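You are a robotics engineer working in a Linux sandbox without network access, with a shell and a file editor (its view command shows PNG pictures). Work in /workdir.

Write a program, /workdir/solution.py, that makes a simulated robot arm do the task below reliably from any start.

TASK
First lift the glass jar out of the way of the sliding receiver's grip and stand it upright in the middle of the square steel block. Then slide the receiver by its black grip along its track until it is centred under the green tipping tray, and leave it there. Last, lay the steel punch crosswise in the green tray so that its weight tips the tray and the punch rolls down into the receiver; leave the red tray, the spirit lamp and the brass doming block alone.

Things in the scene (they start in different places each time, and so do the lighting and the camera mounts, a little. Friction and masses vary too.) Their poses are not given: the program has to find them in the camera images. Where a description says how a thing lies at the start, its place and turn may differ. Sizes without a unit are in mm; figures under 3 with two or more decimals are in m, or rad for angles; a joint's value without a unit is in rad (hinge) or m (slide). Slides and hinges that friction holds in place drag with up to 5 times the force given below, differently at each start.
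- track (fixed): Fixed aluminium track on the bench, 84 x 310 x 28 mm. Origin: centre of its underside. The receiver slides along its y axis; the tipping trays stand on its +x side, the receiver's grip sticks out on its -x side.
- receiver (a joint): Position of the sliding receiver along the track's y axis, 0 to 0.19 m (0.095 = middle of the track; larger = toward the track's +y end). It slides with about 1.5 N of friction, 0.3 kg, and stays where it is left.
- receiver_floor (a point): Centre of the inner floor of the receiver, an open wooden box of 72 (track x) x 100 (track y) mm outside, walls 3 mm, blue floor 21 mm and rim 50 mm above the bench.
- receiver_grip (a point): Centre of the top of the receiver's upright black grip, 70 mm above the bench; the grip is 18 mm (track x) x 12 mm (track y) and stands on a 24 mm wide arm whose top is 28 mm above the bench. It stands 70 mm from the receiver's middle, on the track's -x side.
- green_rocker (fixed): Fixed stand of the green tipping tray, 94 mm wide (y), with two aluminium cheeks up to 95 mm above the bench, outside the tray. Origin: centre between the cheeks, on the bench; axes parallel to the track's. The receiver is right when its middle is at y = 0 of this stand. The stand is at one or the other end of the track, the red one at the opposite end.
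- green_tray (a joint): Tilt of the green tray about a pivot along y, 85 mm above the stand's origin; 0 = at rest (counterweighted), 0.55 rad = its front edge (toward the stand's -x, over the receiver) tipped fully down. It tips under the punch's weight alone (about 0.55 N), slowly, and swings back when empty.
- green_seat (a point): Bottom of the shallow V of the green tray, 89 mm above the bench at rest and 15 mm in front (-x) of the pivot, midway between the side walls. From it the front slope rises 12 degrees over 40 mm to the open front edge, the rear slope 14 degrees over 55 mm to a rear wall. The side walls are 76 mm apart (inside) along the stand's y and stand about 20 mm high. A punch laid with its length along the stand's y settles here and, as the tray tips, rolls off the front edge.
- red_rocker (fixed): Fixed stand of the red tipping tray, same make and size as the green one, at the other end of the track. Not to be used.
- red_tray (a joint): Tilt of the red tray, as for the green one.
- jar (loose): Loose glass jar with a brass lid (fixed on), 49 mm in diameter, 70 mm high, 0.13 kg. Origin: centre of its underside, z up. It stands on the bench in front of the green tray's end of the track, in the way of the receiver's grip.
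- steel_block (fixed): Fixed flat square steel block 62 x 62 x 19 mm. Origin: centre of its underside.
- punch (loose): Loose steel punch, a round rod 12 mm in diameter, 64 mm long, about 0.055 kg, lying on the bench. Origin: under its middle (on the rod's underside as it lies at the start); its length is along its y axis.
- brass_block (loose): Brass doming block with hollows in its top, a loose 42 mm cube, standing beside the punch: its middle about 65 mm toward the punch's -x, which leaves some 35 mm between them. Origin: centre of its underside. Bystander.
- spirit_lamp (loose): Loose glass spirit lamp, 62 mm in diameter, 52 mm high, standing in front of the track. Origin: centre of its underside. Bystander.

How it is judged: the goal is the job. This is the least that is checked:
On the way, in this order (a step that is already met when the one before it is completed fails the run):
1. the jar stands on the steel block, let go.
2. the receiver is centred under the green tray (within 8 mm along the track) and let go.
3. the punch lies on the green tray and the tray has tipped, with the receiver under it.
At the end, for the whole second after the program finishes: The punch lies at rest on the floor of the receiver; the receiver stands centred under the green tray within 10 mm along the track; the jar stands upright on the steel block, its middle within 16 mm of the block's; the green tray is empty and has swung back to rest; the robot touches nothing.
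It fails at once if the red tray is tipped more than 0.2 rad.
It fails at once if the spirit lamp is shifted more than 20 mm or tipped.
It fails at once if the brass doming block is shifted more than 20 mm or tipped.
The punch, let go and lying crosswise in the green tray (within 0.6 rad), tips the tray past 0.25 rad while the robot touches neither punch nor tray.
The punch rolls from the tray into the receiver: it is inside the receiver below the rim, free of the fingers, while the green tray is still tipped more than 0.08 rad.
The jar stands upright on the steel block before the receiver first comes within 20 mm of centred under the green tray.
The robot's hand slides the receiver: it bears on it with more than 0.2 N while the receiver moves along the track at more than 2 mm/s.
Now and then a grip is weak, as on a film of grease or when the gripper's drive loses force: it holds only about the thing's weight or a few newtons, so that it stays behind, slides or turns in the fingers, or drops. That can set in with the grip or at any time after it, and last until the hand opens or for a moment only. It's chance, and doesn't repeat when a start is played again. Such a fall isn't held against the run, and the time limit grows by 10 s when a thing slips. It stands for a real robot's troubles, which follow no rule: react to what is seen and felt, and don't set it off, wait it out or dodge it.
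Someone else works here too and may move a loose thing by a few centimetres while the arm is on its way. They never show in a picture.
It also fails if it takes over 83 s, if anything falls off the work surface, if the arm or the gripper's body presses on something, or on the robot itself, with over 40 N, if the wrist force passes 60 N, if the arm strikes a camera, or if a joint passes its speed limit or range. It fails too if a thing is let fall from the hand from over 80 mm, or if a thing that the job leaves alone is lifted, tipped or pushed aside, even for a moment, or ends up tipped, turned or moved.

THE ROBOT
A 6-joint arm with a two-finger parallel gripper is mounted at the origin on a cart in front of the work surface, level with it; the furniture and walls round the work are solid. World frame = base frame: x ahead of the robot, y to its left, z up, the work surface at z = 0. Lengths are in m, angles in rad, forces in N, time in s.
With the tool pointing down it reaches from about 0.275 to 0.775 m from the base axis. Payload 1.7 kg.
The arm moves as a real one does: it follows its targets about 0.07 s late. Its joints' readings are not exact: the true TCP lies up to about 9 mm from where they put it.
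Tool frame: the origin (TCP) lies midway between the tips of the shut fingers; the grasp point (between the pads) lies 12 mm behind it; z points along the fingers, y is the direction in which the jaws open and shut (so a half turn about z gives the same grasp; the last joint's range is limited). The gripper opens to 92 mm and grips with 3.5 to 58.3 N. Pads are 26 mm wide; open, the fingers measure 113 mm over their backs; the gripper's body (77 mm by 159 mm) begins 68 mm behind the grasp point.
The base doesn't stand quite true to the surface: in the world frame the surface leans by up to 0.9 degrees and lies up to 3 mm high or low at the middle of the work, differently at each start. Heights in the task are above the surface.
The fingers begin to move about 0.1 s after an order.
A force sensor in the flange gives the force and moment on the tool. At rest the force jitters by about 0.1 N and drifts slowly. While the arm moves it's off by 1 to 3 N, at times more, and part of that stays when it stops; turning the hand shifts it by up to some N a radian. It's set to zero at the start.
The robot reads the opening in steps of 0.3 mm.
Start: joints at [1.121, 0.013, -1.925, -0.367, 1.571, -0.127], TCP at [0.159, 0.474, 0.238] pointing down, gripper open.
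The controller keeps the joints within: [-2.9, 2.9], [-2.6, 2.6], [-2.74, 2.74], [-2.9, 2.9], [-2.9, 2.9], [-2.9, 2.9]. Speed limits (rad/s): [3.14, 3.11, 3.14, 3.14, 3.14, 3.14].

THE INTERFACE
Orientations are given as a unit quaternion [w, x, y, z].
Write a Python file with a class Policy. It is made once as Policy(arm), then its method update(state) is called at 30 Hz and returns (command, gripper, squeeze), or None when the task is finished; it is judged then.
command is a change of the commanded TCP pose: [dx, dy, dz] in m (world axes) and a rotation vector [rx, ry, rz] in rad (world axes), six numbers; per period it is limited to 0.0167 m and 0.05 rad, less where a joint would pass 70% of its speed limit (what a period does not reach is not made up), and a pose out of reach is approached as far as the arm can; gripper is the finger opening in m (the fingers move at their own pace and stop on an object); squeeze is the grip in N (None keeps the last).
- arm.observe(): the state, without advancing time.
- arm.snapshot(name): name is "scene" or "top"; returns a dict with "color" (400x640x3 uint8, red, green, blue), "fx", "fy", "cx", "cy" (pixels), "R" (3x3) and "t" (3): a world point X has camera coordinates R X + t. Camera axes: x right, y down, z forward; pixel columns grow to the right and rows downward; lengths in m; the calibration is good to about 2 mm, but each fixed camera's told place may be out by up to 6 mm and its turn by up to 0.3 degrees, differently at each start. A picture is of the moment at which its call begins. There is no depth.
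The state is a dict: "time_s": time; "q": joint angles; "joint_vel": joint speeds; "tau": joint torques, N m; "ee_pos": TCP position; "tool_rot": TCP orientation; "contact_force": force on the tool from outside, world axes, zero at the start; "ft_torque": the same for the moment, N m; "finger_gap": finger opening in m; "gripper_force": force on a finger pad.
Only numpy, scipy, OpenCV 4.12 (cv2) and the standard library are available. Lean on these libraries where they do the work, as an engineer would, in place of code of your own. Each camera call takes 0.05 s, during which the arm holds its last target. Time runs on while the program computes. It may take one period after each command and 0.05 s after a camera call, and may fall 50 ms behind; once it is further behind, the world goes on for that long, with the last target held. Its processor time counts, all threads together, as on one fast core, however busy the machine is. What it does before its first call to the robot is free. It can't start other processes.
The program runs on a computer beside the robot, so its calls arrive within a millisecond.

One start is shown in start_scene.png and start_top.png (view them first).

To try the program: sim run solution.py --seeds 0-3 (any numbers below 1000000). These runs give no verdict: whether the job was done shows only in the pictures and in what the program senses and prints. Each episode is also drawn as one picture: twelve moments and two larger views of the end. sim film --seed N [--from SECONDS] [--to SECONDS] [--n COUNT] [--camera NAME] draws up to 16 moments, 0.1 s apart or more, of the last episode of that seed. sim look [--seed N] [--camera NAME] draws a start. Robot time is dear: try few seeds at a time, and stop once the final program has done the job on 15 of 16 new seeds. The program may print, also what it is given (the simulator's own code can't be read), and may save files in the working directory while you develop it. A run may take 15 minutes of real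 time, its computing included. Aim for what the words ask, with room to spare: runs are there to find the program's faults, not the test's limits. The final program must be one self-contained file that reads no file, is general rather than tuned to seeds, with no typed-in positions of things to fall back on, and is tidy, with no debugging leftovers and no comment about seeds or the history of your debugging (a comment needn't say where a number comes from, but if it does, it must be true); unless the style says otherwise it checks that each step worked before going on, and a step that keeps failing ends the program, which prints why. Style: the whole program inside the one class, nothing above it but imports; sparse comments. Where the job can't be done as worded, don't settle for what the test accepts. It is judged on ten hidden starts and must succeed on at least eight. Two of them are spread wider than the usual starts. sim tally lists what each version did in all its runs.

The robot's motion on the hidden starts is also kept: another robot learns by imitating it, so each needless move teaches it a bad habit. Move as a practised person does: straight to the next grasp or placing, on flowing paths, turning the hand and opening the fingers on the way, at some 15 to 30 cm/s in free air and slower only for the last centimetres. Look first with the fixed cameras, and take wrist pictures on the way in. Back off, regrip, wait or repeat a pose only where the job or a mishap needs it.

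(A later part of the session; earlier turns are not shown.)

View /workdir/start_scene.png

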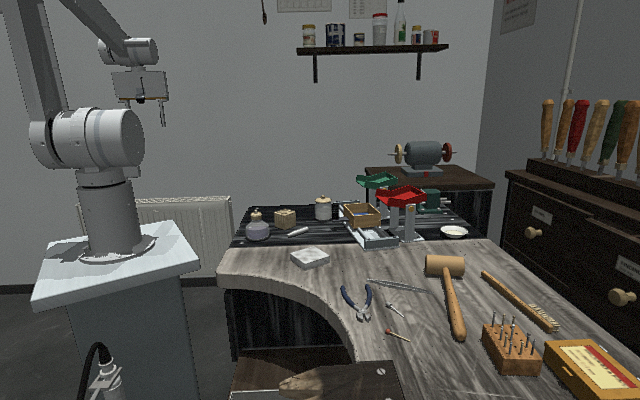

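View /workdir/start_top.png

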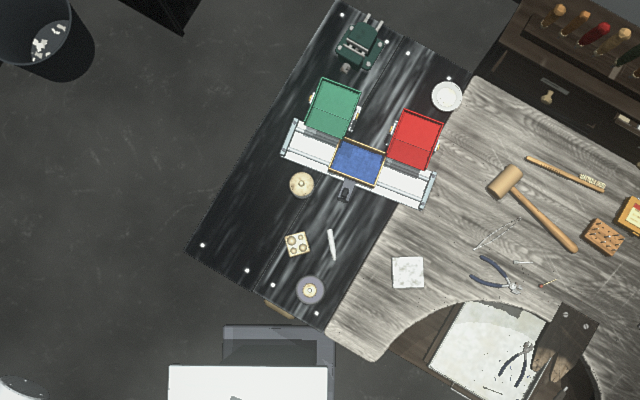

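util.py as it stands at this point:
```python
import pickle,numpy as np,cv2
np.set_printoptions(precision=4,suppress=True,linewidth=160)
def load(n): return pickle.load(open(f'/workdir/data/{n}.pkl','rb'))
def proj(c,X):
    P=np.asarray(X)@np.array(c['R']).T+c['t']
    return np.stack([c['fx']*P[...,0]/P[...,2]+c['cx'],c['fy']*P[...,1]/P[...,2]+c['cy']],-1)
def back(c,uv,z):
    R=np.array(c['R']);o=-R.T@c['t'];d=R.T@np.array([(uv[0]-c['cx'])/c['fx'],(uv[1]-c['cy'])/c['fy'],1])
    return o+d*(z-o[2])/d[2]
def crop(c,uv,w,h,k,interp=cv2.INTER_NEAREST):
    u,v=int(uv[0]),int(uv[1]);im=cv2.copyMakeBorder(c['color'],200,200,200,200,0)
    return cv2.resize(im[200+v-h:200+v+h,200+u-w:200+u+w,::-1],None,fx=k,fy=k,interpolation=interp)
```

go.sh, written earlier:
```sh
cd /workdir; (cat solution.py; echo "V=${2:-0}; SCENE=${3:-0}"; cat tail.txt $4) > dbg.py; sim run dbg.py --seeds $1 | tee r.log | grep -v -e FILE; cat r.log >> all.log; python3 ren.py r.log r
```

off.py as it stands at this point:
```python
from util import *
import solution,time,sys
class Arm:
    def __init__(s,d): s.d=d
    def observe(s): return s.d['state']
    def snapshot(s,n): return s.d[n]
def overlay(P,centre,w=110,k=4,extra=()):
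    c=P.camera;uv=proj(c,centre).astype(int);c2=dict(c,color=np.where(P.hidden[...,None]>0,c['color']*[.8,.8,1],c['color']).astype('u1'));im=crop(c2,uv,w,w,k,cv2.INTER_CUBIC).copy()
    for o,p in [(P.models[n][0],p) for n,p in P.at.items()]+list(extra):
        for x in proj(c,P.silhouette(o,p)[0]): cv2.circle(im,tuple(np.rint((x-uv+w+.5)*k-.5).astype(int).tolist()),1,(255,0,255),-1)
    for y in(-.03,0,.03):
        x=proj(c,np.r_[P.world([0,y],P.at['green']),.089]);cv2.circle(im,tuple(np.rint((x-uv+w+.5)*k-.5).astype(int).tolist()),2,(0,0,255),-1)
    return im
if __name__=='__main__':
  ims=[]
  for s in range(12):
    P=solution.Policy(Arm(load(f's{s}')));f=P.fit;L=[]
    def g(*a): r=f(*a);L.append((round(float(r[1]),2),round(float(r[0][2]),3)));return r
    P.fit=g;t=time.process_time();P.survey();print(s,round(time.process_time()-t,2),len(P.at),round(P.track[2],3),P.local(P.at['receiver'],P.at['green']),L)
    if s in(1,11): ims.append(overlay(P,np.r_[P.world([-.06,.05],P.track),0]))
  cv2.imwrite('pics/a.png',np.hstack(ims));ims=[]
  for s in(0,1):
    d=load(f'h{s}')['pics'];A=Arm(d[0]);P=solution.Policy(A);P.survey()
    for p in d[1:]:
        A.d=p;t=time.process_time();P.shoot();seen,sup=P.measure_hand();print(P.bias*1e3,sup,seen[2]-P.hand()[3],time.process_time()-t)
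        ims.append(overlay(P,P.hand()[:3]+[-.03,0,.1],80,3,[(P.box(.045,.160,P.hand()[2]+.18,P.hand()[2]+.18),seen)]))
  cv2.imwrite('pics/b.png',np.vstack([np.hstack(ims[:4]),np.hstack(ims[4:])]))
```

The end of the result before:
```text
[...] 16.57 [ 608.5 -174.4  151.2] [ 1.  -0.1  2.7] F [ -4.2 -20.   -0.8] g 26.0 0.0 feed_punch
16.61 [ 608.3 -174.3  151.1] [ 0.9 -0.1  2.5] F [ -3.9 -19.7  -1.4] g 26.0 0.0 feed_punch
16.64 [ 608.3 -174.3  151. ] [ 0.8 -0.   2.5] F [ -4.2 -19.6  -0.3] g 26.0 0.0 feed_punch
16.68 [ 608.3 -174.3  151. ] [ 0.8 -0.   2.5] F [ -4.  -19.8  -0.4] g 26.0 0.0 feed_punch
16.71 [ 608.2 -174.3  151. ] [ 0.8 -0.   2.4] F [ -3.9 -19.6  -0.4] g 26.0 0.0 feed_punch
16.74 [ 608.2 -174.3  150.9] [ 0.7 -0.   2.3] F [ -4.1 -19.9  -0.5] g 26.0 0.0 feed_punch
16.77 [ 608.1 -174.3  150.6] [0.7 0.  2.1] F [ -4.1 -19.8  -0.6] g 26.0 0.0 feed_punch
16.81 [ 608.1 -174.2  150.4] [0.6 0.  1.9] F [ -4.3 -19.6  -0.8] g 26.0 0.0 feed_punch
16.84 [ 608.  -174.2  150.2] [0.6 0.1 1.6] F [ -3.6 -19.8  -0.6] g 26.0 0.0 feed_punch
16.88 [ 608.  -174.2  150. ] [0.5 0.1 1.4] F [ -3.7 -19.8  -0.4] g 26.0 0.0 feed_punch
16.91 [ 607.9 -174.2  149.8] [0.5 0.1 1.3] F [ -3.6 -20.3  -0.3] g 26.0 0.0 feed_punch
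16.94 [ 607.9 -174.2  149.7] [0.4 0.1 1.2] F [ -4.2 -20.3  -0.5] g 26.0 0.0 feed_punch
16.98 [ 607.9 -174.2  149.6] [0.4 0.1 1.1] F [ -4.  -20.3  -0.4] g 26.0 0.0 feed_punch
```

```bash
cd /workdir; cat > ends.py <<'E'
from util import *
import sys
T=[]
for s in sys.argv[1:]:
    try: p=load('r'+s)['pics'][-1]
    except FileNotFoundError: continue
    a=p['at'];im=np.vstack([np.hstack([crop(p['top'],proj(p['top'],np.r_[a['green'][:2]*.4+a['receiver'][:2]*.6,.05]),40,40,4,2),crop(p['top'],proj(p['top'],np.r_[a['steel'][:2],.02]),20,40,4,2)]),crop(p['scene'],proj(p['scene'],np.r_[(a['green'][:2]+a['steel'][:2])/2,.07]),60,45,4,2)]).copy()
    cv2.putText(im,s,(5,25),0,.9,(0,255,255),2);T.append(im)
while len(T)%4:T.append(T[0]*0)
cv2.imwrite('pics/e.png',np.vstack([np.hstack(T[i:i+4]) for i in range(0,len(T),4)]))
E
python3 ends.py 0 1 2 3; sim film --seed 1 --from 17.0 --to 19.2 --n 12 --camera scene; python3 - <<'E'
from util import *
rows=[]
for s in range(4):
    P=load(f'r{s}')['pics'];rows.append(np.hstack([crop(p['scene'],proj(p['scene'],p['state']['ee_pos']*[1,1,0]+[0,0,.09]),40,45,4,2) for p in (P[1],P[2],P[4],P[-4],P[-3])]+[crop(P[-2]['top'],proj(P[-2]['top'],P[-2]['state']['ee_pos']),40,45,4,2)]))
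cv2.imwrite('pics/a.png',np.vstack(rows))
E
```

View /workdir/pics/e.png

View /workdir/pics/a.png

```text
picture: /workdir/pics/part_0_1.png
```

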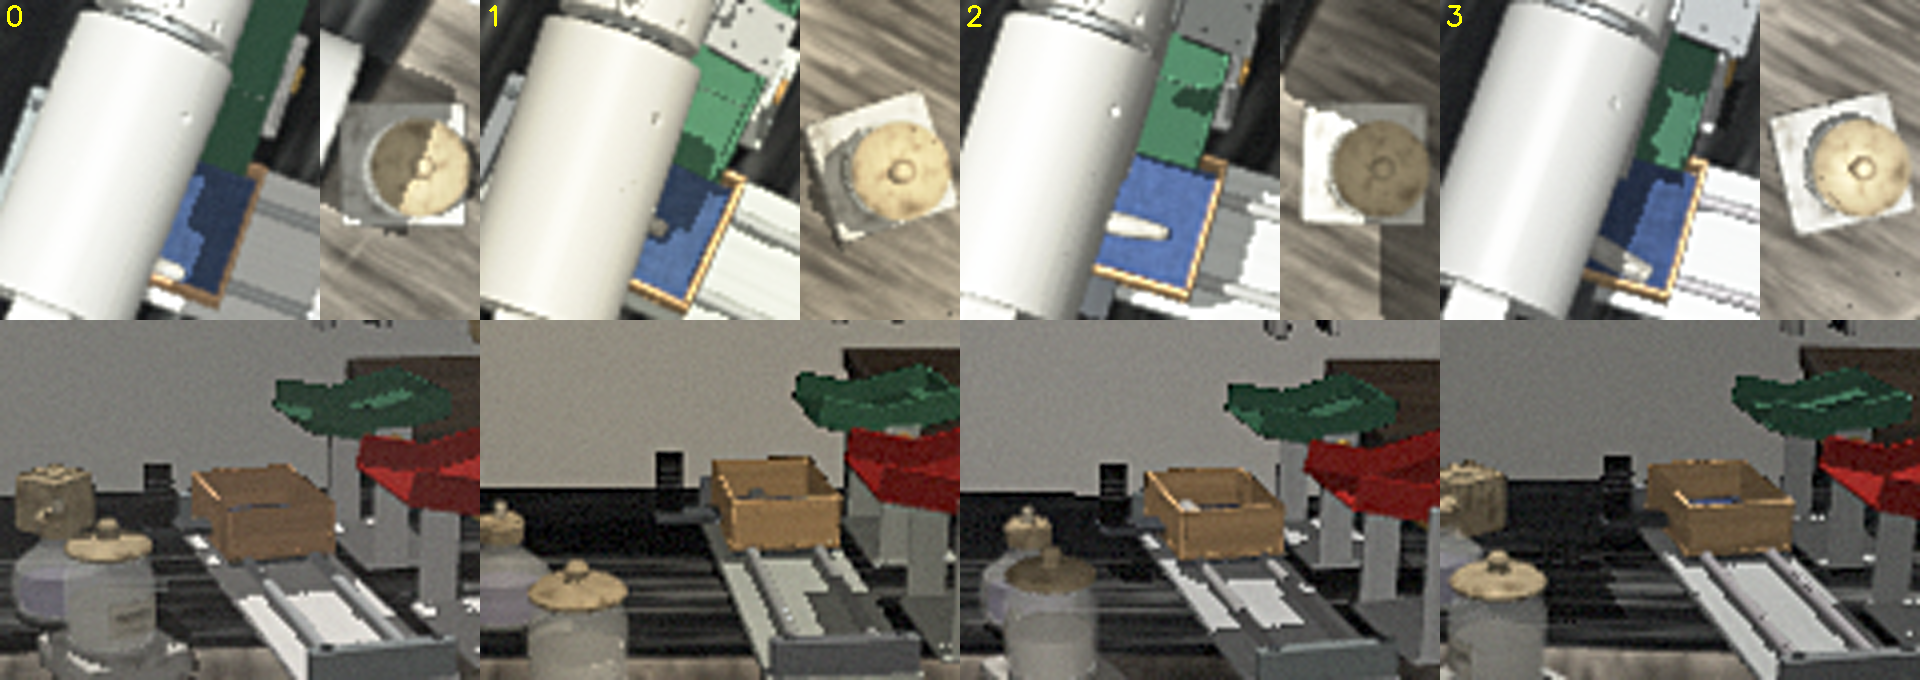

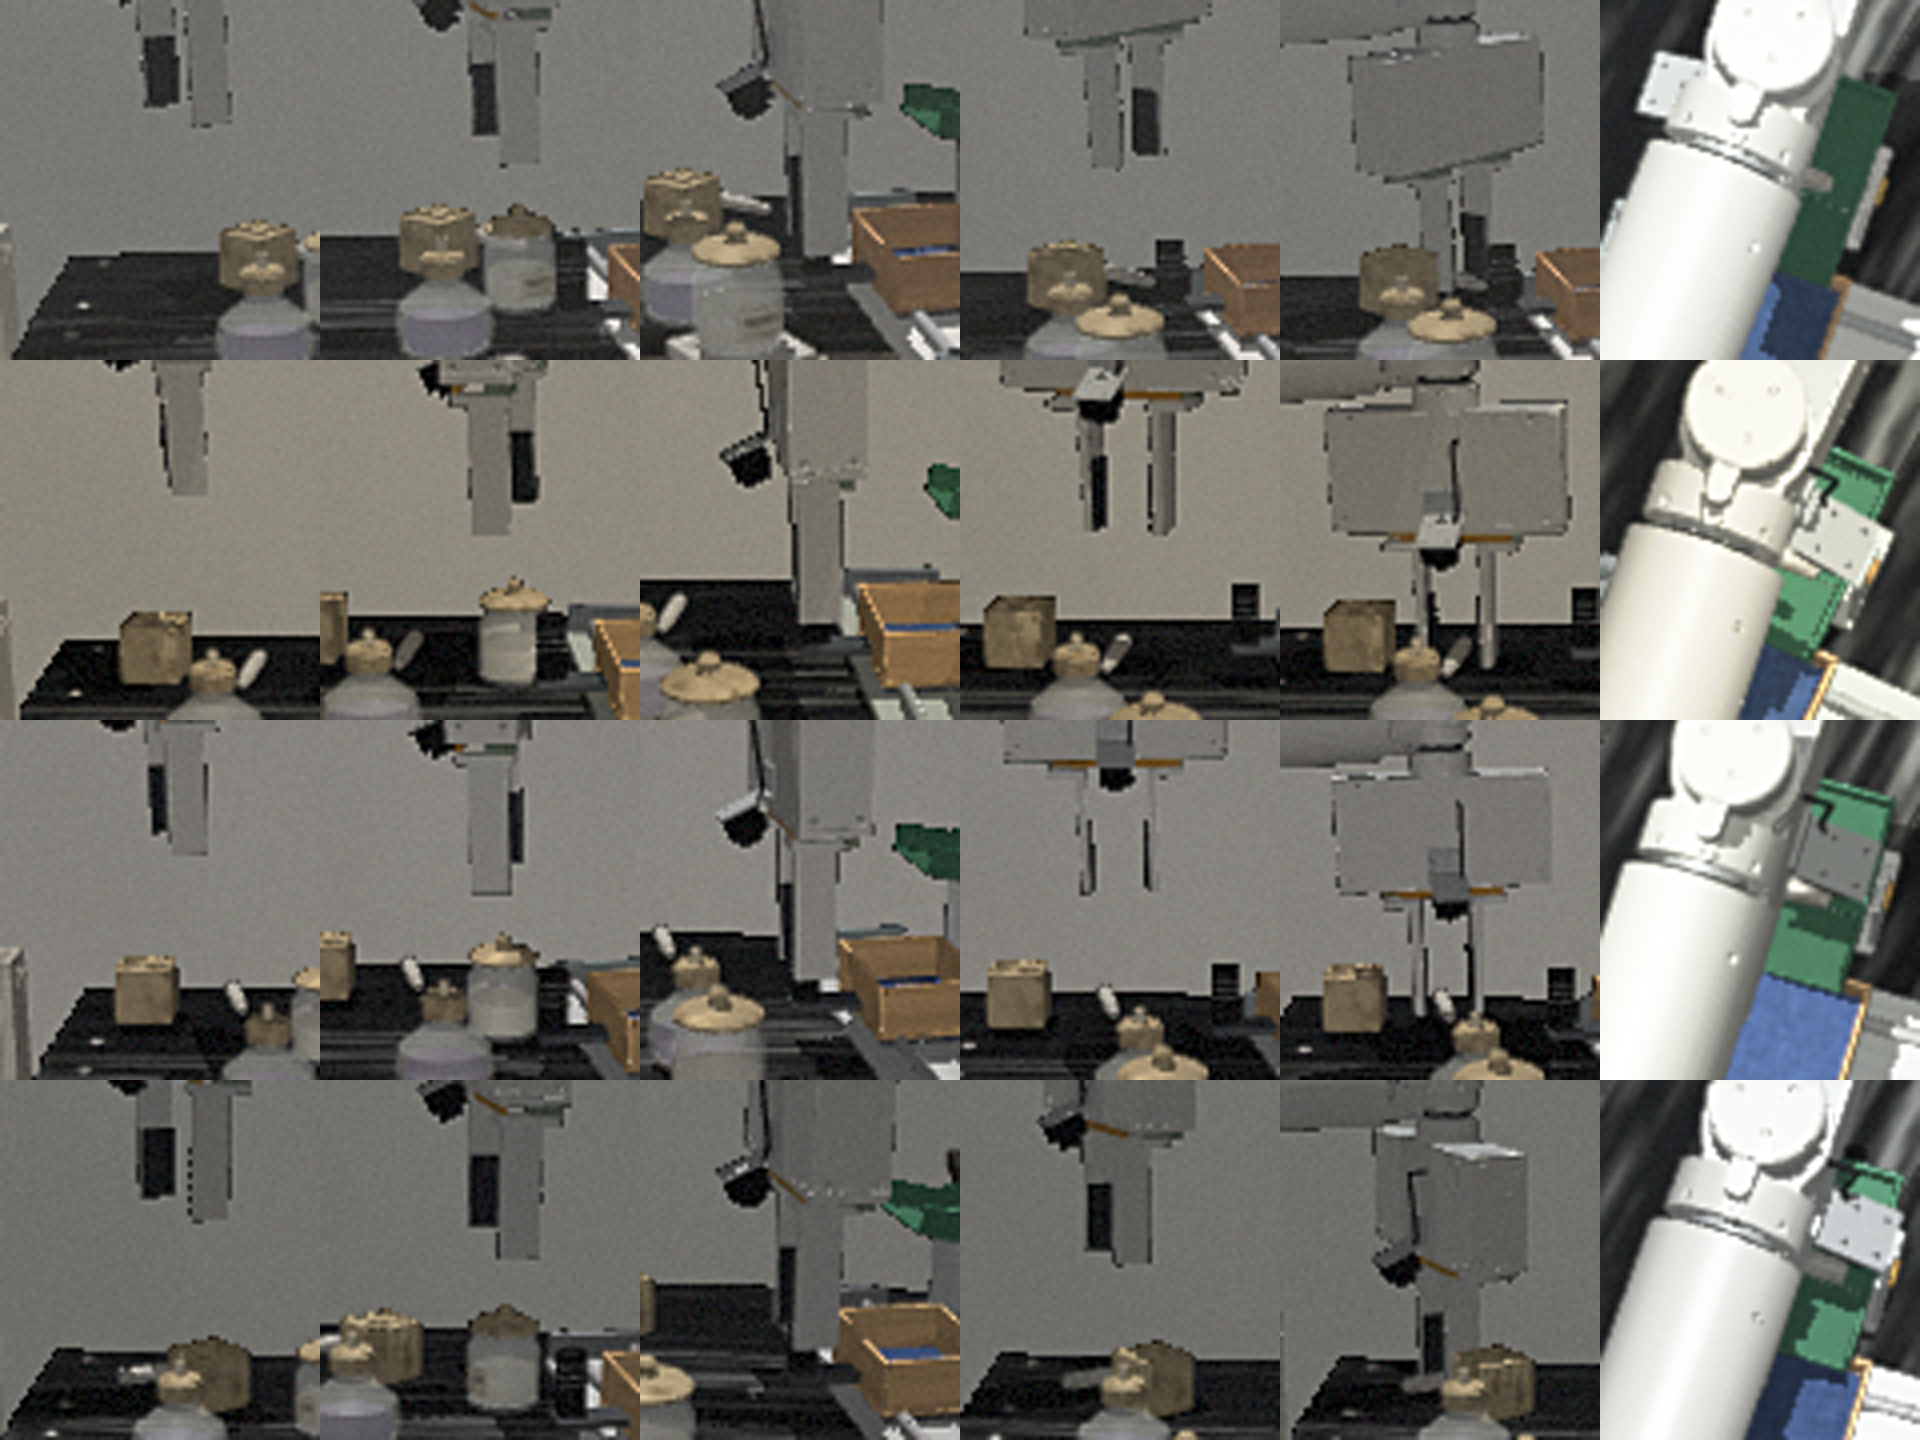

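```bash
cd /workdir; bash go.sh 4-13 0 1; for s in $(seq 0 13); do cp data/r$s.pkl data/z$s.pkl; done; python3 ends.py $(seq 4 13); python3 - <<'E'
from util import *
for s in range(14):
    try:d=load(f'r{s}')
    except: continue
    a=d['pics'][-1]['at'];print(s,d['pics'][-1]['bias']*1e3,(a['jar']-a['steel'])[:2]*1e3)
E
```

View /workdir/pics/e.png

View /workdir/pics/part_0_1.png

```text
seed 4: ran (20.08 s, 0.45 s of it while the program computed)
  peaks (forces smoothed over 0.04 s; joint_speed as a share of its limit): {'wrist_N': 16.03, 'joint_speed': 0.51}
  printed:
    8.85  find jar True [-165.2 -215.3    0. ]
    Done.
seed 5: ran (20.84 s, 0.28 s of it while the program computed)
  peaks (forces smoothed over 0.04 s; joint_speed as a share of its limit): {'wrist_N': 38.78, 'joint_speed': 0.52}
  printed:
    9.01  find jar True [-180.4 -182.    -0. ]
    Done.
seed 6: ran (21.63 s, 0.23 s of it while the program computed)
  peaks (forces smoothed over 0.04 s; joint_speed as a share of its limit): {'wrist_N': 24.75, 'joint_speed': 0.55}
  printed:
    9.07  find jar True [-210.  -184.2   -0. ]
    Done.
seed 7: ran (20.36 s, 0.36 s of it while the program computed)
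  peaks (forces smoothed over 0.04 s; joint_speed as a share of its limit): {'wrist_N': 16.8, 'joint_speed': 0.38}
  printed:
    8.82  find jar True [-155.8 -147.9    0. ]
    Done.
seed 8: ran (20.57 s, 0.51 s of it while the program computed)
  peaks (forces smoothed over 0.04 s; joint_speed as a share of its limit): {'wrist_N': 15.99, 'joint_speed': 0.39}
  printed:
    8.51  find jar True [ -90.  -142.6   -0. ]
    Done.
seed 9: ran (20.66 s, 0.26 s of it while the program computed)
  peaks (forces smoothed over 0.04 s; joint_speed as a share of its limit): {'wrist_N': 20.11, 'joint_speed': 0.38}
  printed:
    8.53  find jar True [-137.1 -202.3   -0. ]
    Done.
seed 10: ran (20.55 s, 0.35 s of it while the program computed)
  peaks (forces smoothed over 0.04 s; joint_speed as a share of its limit): {'wrist_N': 25.29, 'joint_speed': 0.48}
  printed:
    8.48  find jar True [-165.7 -109.8   -0. ]
    Done.
seed 11: ran (22.0 s, 0.33 s of it while the program computed)
  peaks (forces smoothed over 0.04 s; joint_speed as a share of its limit): {'wrist_N': 22.58, 'joint_speed': 0.41}
  printed:
    8.67  find jar True [-118.4 -207.2    0. ]
    Done.
seed 12: ran (20.56 s, 0.36 s of it while the program computed)
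  peaks (forces smoothed over 0.04 s; joint_speed as a share of its limit): {'wrist_N': 25.95, 'joint_speed': 0.55}
  printed:
    8.82  find jar True [ -90.8 -293.8   -0. ]
    Done.
seed 13: ran (20.71 s, 0.34 s of it while the program computed)
  peaks (forces smoothed over 0.04 s; joint_speed as a share of its limit): {'wrist_N': 23.36, 'joint_speed': 0.61}
  printed:
    8.84  find jar True [-143.4 -230.     0. ]
    Done.
seed 4 drawn, picture: /workdir/pics/film_31_4.png
seed 5 drawn, picture: /workdir/pics/film_31_5.png
seed 6 drawn, picture: /workdir/pics/film_31_6.png
seed 7 drawn, picture: /workdir/pics/film_31_7.png
seed 8 drawn, picture: /workdir/pics/film_31_8.png
seed 9 drawn, picture: /workdir/pics/film_31_9.png
seed 10 drawn, picture: /workdir/pics/film_31_10.png
seed 11 drawn, picture: /workdir/pics/film_31_11.png
seed 12 drawn, picture: /workdir/pics/film_31_12.png
seed 13 drawn, picture: /workdir/pics/film_31_13.png
10 run
0 [ 6.4212 -0.9638  1.4515  0.    ] [-2.5881 -4.7477]
1 [-3.4519  1.9295  4.9005  0.    ] [-1.6029 -4.7211]
2 [7.427  2.0251 3.4706 0.    ] [-3.2095 -4.6637]
3 [ 2.255  -2.7884  6.7773  0.    ] [-2.1392 -5.5429]
4 [-3.9334  1.3589  2.5037  0.    ] [-4.4247 -3.5059]
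5 [-22.0451 -24.6164   5.0717   0.    ] [-2.5352 -3.3391]
6 [ 3.7398 -1.359   2.0971  0.    ] [-3.616  -6.0761]
7 [3.5743 0.1759 1.9509 0.    ] [-0.9895 -4.6038]
8 [ 0.8666 -1.989   5.6777  0.    ] [-1.3273 -4.2079]
9 [8.1328 2.8492 6.1498 0.    ] [-4.6744 -4.3561]
10 [2.2557 1.3946 2.8759 0.    ] [-0.6266 -1.3897]
11 [-8.1053 -1.4427  8.5465  0.    ] [-1.1446 -4.6569]
12 [1.1367 3.3159 5.0131 0.    ] [-2.1789 -4.5997]
13 [5.7842 2.4483 3.4656 0.    ] [-4.4538 -5.0307]
```

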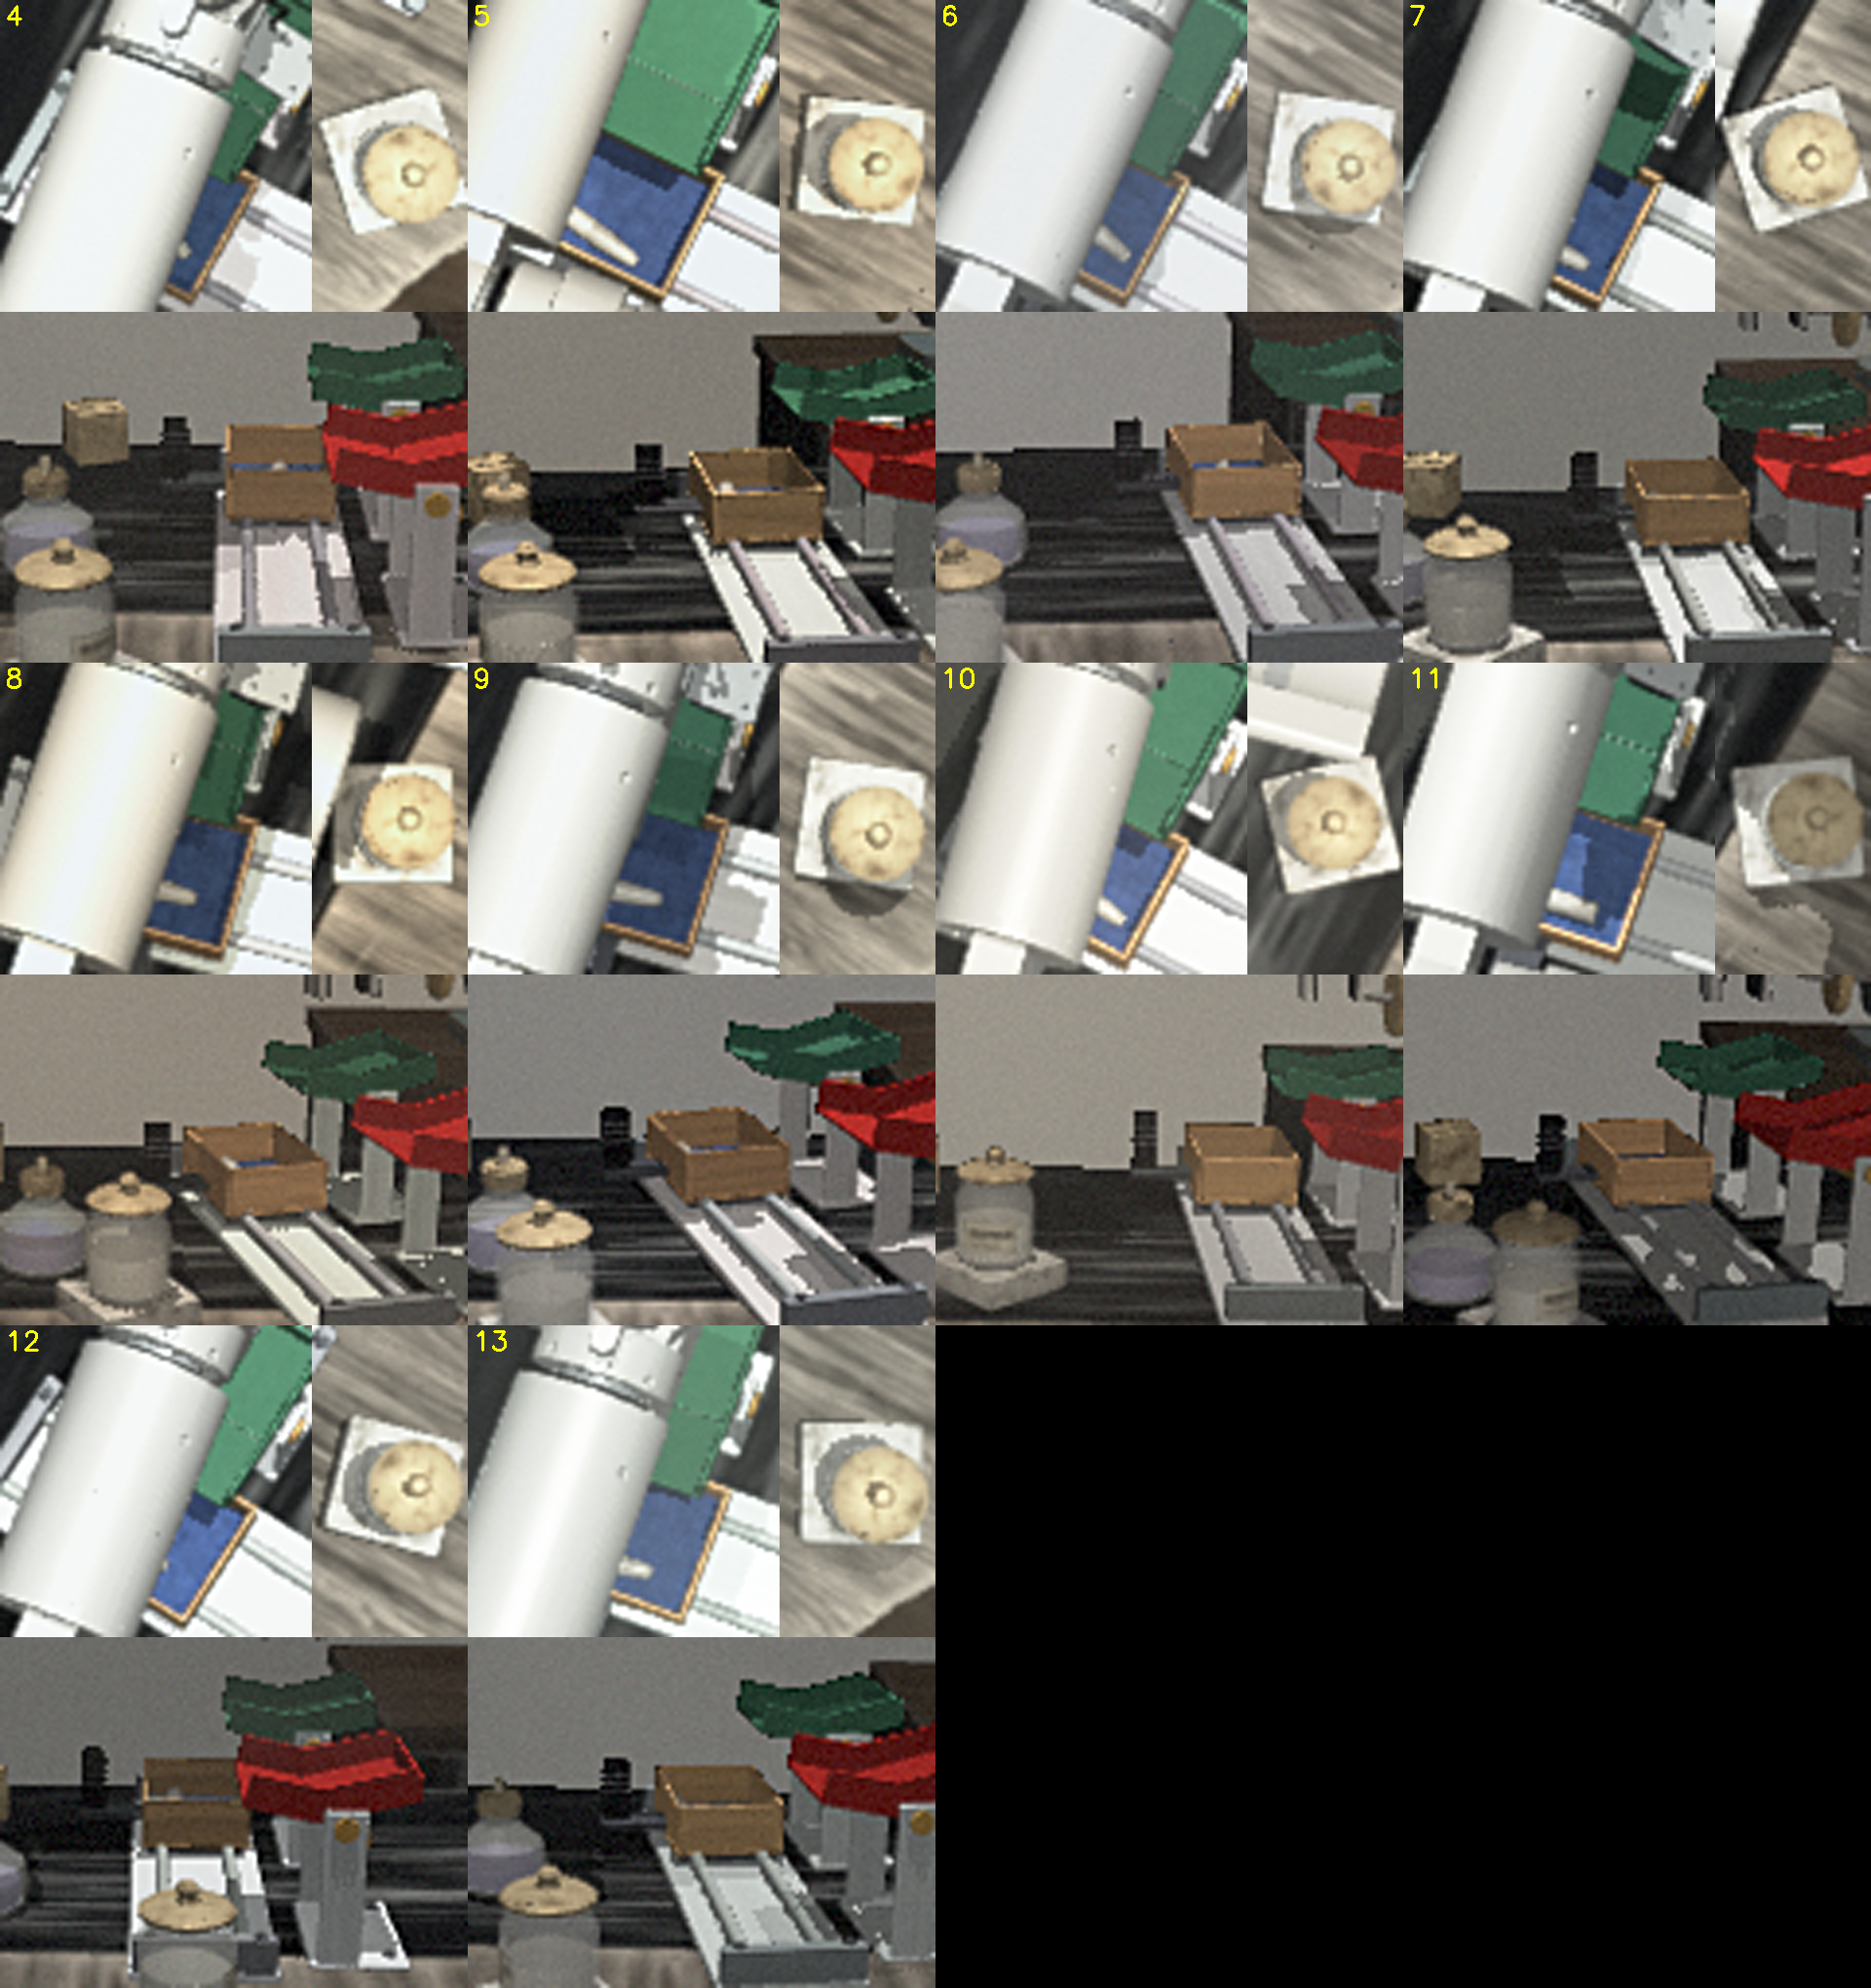

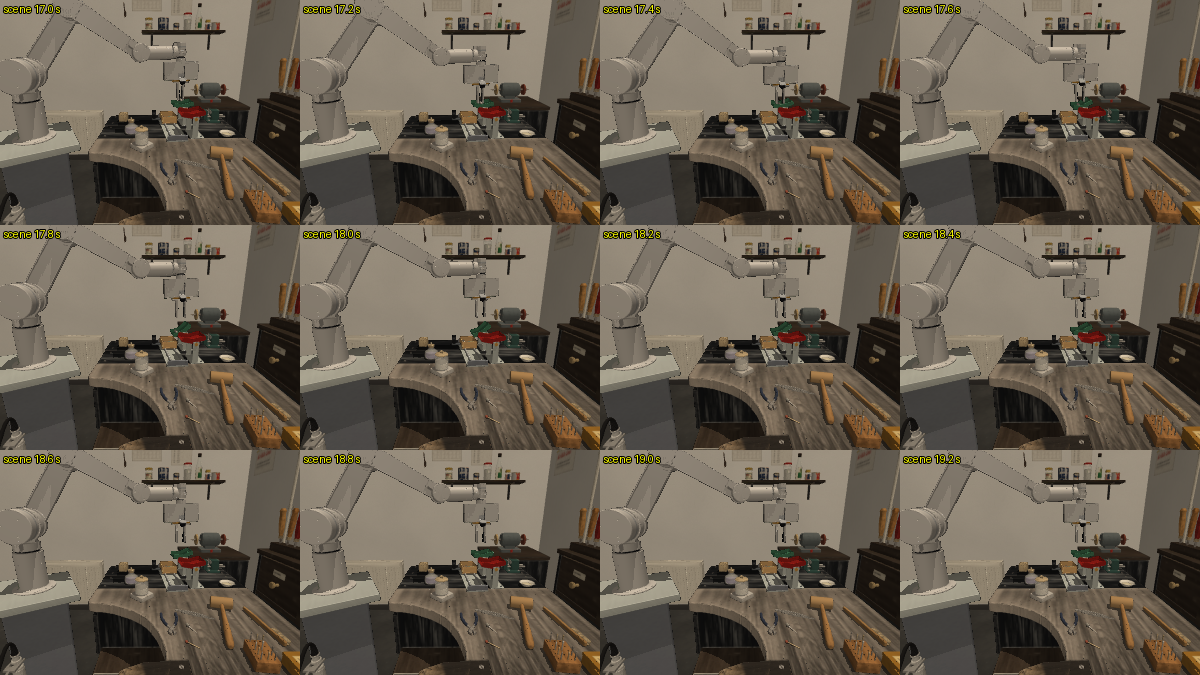

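```bash
cd /workdir; cat > t2.py <<'E'
from off import *
np.set_printoptions(precision=1)
def side(c,img,X,reach):
    uv=proj(c,X);lo=np.floor(uv.min(0)).astype(int)-4;size=np.ceil(uv.max(0)).astype(int)+5-lo
    m=np.zeros(size[::-1]*4,'u1');cv2.fillConvexPoly(m,cv2.convexHull(np.rint((uv-lo+.5)*4-.5).astype('i4')),1)
    m=cv2.resize(m.astype('f4'),tuple(size),interpolation=cv2.INTER_AREA)
    patch=cv2.getRectSubPix(img,tuple(size+2*reach),tuple(lo+(size-1)/2))
    S=cv2.matchTemplate(patch,m,cv2.TM_CCOEFF_NORMED);S=cv2.resize(S,None,fx=9,fy=9,interpolation=cv2.INTER_LANCZOS4)
    _,sc,_,l=cv2.minMaxLoc(S);return (np.array(l)-4)/9-reach,sc
def ball(c,r):
    v=np.random.default_rng(0).normal(size=(300,3));return c+r*v/np.linalg.norm(v,axis=1)[:,None]
def bx(P,pose,*r):
    c=np.stack(np.meshgrid(*r),-1).reshape(-1,3);c[:,:2]=P.world(c[:,:2],pose);return c
if __name__=='__main__':
 R=[];ims=[]
 for s in range(14):
    d=load(f'z{s}');A=Arm(d['pics'][0]);P=solution.Policy(A);P.survey();B=[]
    for p in d['pics'][1:-1]:
        A.d=p;P.bias[2]=p['bias'][2];P.shoot();seen,sup=P.measure_hand();B.append('%.1f,%.1f(%.2f)'%(*P.bias[:2]*1e3,sup))
    if s in(1,5,6,10): ims.append(overlay(P,P.hand()[:3]+[0,0,.15],80,3,[(P.box(.045,.16,P.hand()[2]+.18,P.hand()[2]+.18),seen)]))
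    print(s,' '.join(B))
    F=[round(l['gripper_force']) for l in d['log'] if l['o']==0];print('    F',[f for i,f in enumerate(F) if i==0 or abs(f-F[i-1])>1])
    p=d['pics'][5];A.d=p;P.state=p['state'];P.bias=d['pics'][6]['bias'];c=p['scene'];at=d['pics'][6]['at'];r,g,b=cv2.split(c['color'].astype('f4'));h=P.hand()
    def dz(c,img,X,reach=7):
        sh,sc=side(c,img,X,reach);m=X.mean(0);k=(proj(c,m+[0,0,.001])-proj(c,m))[1];return sh[1]/k,sc,sh[0]/k
    H=dz(c,-g,ball(np.r_[P.world([-.038,0],h[[0,1,3]]),h[2]+.093],.012))
    W=dz(c,np.minimum(r-g,g-b)/(r+g+b+30),bx(P,at['receiver'],(-.036,.036),(-.05,.05),(.018,.05)))
    U=dz(c,b,np.vstack([ball(np.r_[P.world([0,y],at['punch']),.006],.006) for y in(-.027,.027)]))
    c=d['pics'][0]['scene'];r,g,b=cv2.split(c['color'].astype('f4'));a0=d['pics'][1]['at']
    J=dz(c,(r-b)/(r+g+b+30),np.vstack([P.disc(.024,.056)[:,:3],P.disc(.024,.059)[:,:3],P.disc(.004,.068)[:,:3]])+np.r_[a0['jar'][:2],0])
    t=d['pics'][-1]['bias'][2]*1e3;print('    z %.1f'%t,*[' | %.1f %.2f %.1f'%x for x in(H,W,U,J)]);R.append([t,H[0]-W[0]-t,H[0]-U[0]-t,H[0]-J[0]-t])
 R=np.array(R);print(R.T,R.mean(0),R.std(0));cv2.imwrite('pics/a.png',np.hstack(ims))
E
python3 t2.py
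```

View /workdir/pics/a.png

```text
0 5.9,1.7(0.98) 6.5,0.4(0.96) 7.6,-0.2(0.83) 7.7,-1.7(0.81) 7.1,0.1(0.88) 4.9,1.1(0.92) 6.9,1.5(1.00) 8.3,0.9(0.97) 6.4,-1.0(1.00)
    F [0, 16, 0, 7, 0, 16, 9]
    z 1.5  | 8.4 0.84 -0.3  | 5.6 0.93 -4.4  | 12.2 0.35 -9.7  | 4.9 0.77 -0.6
1 -2.3,7.4(1.00) -1.6,6.6(0.98) -0.4,6.4(1.00) -0.4,5.3(0.90) -0.5,7.0(1.00) -0.5,7.0(1.00) -0.9,6.9(0.95) -1.5,6.5(1.00) -3.5,1.9(0.82)
    F [0, 18, 16, 0, 7, 0, 16]
    z 4.9  | 3.8 0.79 -10.0  | -4.1 0.88 -16.7  | 0.3 0.28 -10.3  | -3.7 0.83 -9.6
2 6.2,3.6(0.96) 6.8,2.6(1.00) 8.5,1.3(1.00) 8.9,-0.4(0.90) 8.2,1.8(1.00) 5.8,1.9(0.91) 8.5,2.1(1.00) 8.1,2.5(1.00) 7.4,2.0(1.00)
    F [0, 16, 0, 7, 0, 16]
    z 3.5  | 3.0 0.79 5.6  | -1.0 0.85 2.9  | 7.1 0.35 11.1  | -2.5 0.85 7.2
3 2.0,-2.7(1.00) 3.0,-3.8(0.89) 4.1,-4.8(0.83) 4.5,-6.3(0.62) 4.1,-3.9(0.95) 4.1,-3.7(0.95) 3.7,-3.8(1.00) 3.1,-3.2(1.00) 2.5,-4.5(1.00) 2.3,-2.8(0.90)
    F [0, 17, 0, 7, 0, 16]
    z 6.8  | 2.6 0.81 3.5  | -2.2 0.80 -0.0  | -3.8 0.41 3.8  | -4.9 0.91 5.2
4 -3.0,2.5(1.00) -2.7,1.8(0.95) -1.9,1.2(0.97) -2.0,0.6(0.66) -2.0,1.4(0.90) -1.8,1.4(0.96) -2.2,1.2(1.00) -3.9,1.4(1.00)
    F [0, 16, 0, 7, 0, 16]
    z 2.5  | 6.1 0.83 -0.0  | 3.1 0.74 -9.7  | 4.7 0.69 -0.7  | 2.5 0.60 -1.2
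5 1.8,0.4(1.00) 1.3,0.0(0.88) 3.0,-0.9(0.93) 2.6,-1.7(0.63) 2.4,-0.6(0.91) 1.6,0.0(1.00) 1.9,-0.7(1.00) -22.0,-24.6(0.51)
    F [0, 17, 0, 7, 0, 16, 18]
    z 5.1  | 3.7 0.76 -2.0  | -2.1 0.78 -7.3  | 1.0 0.50 -0.0  | -2.4 0.86 -0.6
6 1.7,-0.2(1.00) 2.2,-0.8(1.00) 4.6,-2.0(1.00) 4.9,-3.4(0.61) 4.4,-1.6(0.93) 4.5,-1.7(0.93) 3.8,-1.3(1.00) 3.0,-0.3(1.00) 2.9,-1.0(1.00) 3.7,-1.4(1.00)
    F [0, 17, 0, 7, 0, 16]
    z 2.1  | 9.0 0.73 1.7  | 5.3 0.77 -2.5  | 12.6 0.38 3.5  | 4.3 0.90 3.1
7 1.9,1.2(1.00) 3.2,0.5(1.00) 5.0,-0.1(1.00) 5.2,-1.3(0.66) 4.5,0.6(1.00) 4.1,0.9(0.98) 4.6,0.6(1.00) 3.6,0.2(1.00)
    F [0, 16, 0, 7, 0, 16]
    z 2.0  | 3.3 0.76 0.9  | -0.6 0.92 -2.9  | 7.6 0.49 -0.3  | -0.9 0.86 3.1
8 1.4,-0.4(1.00) 2.0,-1.4(1.00) 3.3,-2.7(0.96) 3.7,-4.0(0.67) 3.5,-2.4(0.88) 3.0,-1.9(0.92) 2.4,-1.8(1.00) 0.9,-2.0(0.90)
    F [0, 17, 0, 7, 0, 16]
    z 5.7  | 5.0 0.68 -2.3  | -0.0 0.82 -7.0  | 0.3 0.32 -1.4  | -0.9 0.91 -2.5
9 8.3,4.4(1.00) 8.8,3.7(1.00) 10.6,2.1(1.00) 10.7,1.0(0.71) 10.7,2.8(0.98) 9.9,2.9(1.00) 10.1,3.0(1.00) 8.1,2.8(1.00)
    F [0, 17, 0, 7, 0, 16]
    z 6.1  | 6.6 0.82 8.1  | 0.3 0.87 2.8  | 3.7 0.42 11.0  | -0.3 0.84 10.6
10 2.7,2.8(1.00) 2.3,2.2(0.87) 4.6,1.6(0.87) 4.1,0.7(0.81) 3.8,1.7(0.98) 3.5,1.8(1.00) 3.3,2.2(1.00) 2.3,1.4(1.00)
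    F [0, 17, 0, 7, 0, 16]
    z 2.9  | 10.0 0.78 -2.2  | 5.0 0.94 -8.0  | -18.0 0.35 5.9  | 3.9 0.93 -2.3
11 -6.2,0.9(0.98) -5.0,0.5(0.91) -3.4,-1.1(1.00) -2.9,-1.9(0.76) -3.4,-0.5(1.00) -3.4,-0.6(1.00) -5.5,-0.6(1.00) -2.6,-1.2(1.00) -5.3,-1.4(1.00) -8.1,-1.4(1.00)
    F [0, 18, 16, 0, 7, 0, 16]
    z 8.5  | 2.7 0.72 -2.7  | -5.0 0.82 -8.6  | -6.2 0.31 -2.8  | -6.7 0.78 -4.2
12 2.4,4.9(0.98) 2.7,3.8(1.00) 3.9,3.6(0.98) 3.9,2.3(0.90) 3.9,4.1(0.98) 2.7,4.6(1.00) 3.5,3.8(1.00) 1.1,3.3(1.00)
    F [0, 16, 0, 7, 0, 16]
    z 5.0  | 0.9 0.79 -0.6  | -2.9 0.74 -9.6  | -0.0 0.41 -0.7  | -5.0 0.81 -1.6
13 4.7,4.0(1.00) 5.5,2.6(0.98) 6.8,1.8(0.91) 6.9,0.7(0.69) 6.5,2.6(0.91) 4.4,3.0(0.91) 5.5,4.2(1.00) 6.9,3.2(1.00) 5.8,2.4(1.00)
    F [0, 17, 0, 7, 0, 16]
    z 3.5  | 4.3 0.82 3.2  | -0.9 0.87 -2.2  | 7.5 0.34 6.0  | -1.5 0.84 5.5
[[ 1.5  4.9  3.5  6.8  2.5  5.1  2.1  2.   5.7  6.1  2.9  8.5  5.   3.5]
 [ 1.3  3.   0.5 -2.   0.5  0.7  1.6  2.  -0.7  0.2  2.2 -0.9 -1.2  1.8]
 [-5.2 -1.4 -7.7 -0.4 -1.1 -2.4 -5.7 -6.3 -1.1 -3.2 25.2  0.4 -4.1 -6.6]
 [ 2.1  2.7  2.   0.7  1.2  1.   2.6  2.3  0.2  0.8  3.2  0.9  0.9  2.4]] [ 4.3  0.6 -1.4  1.6] [2.  1.4 7.8 0.9]
```

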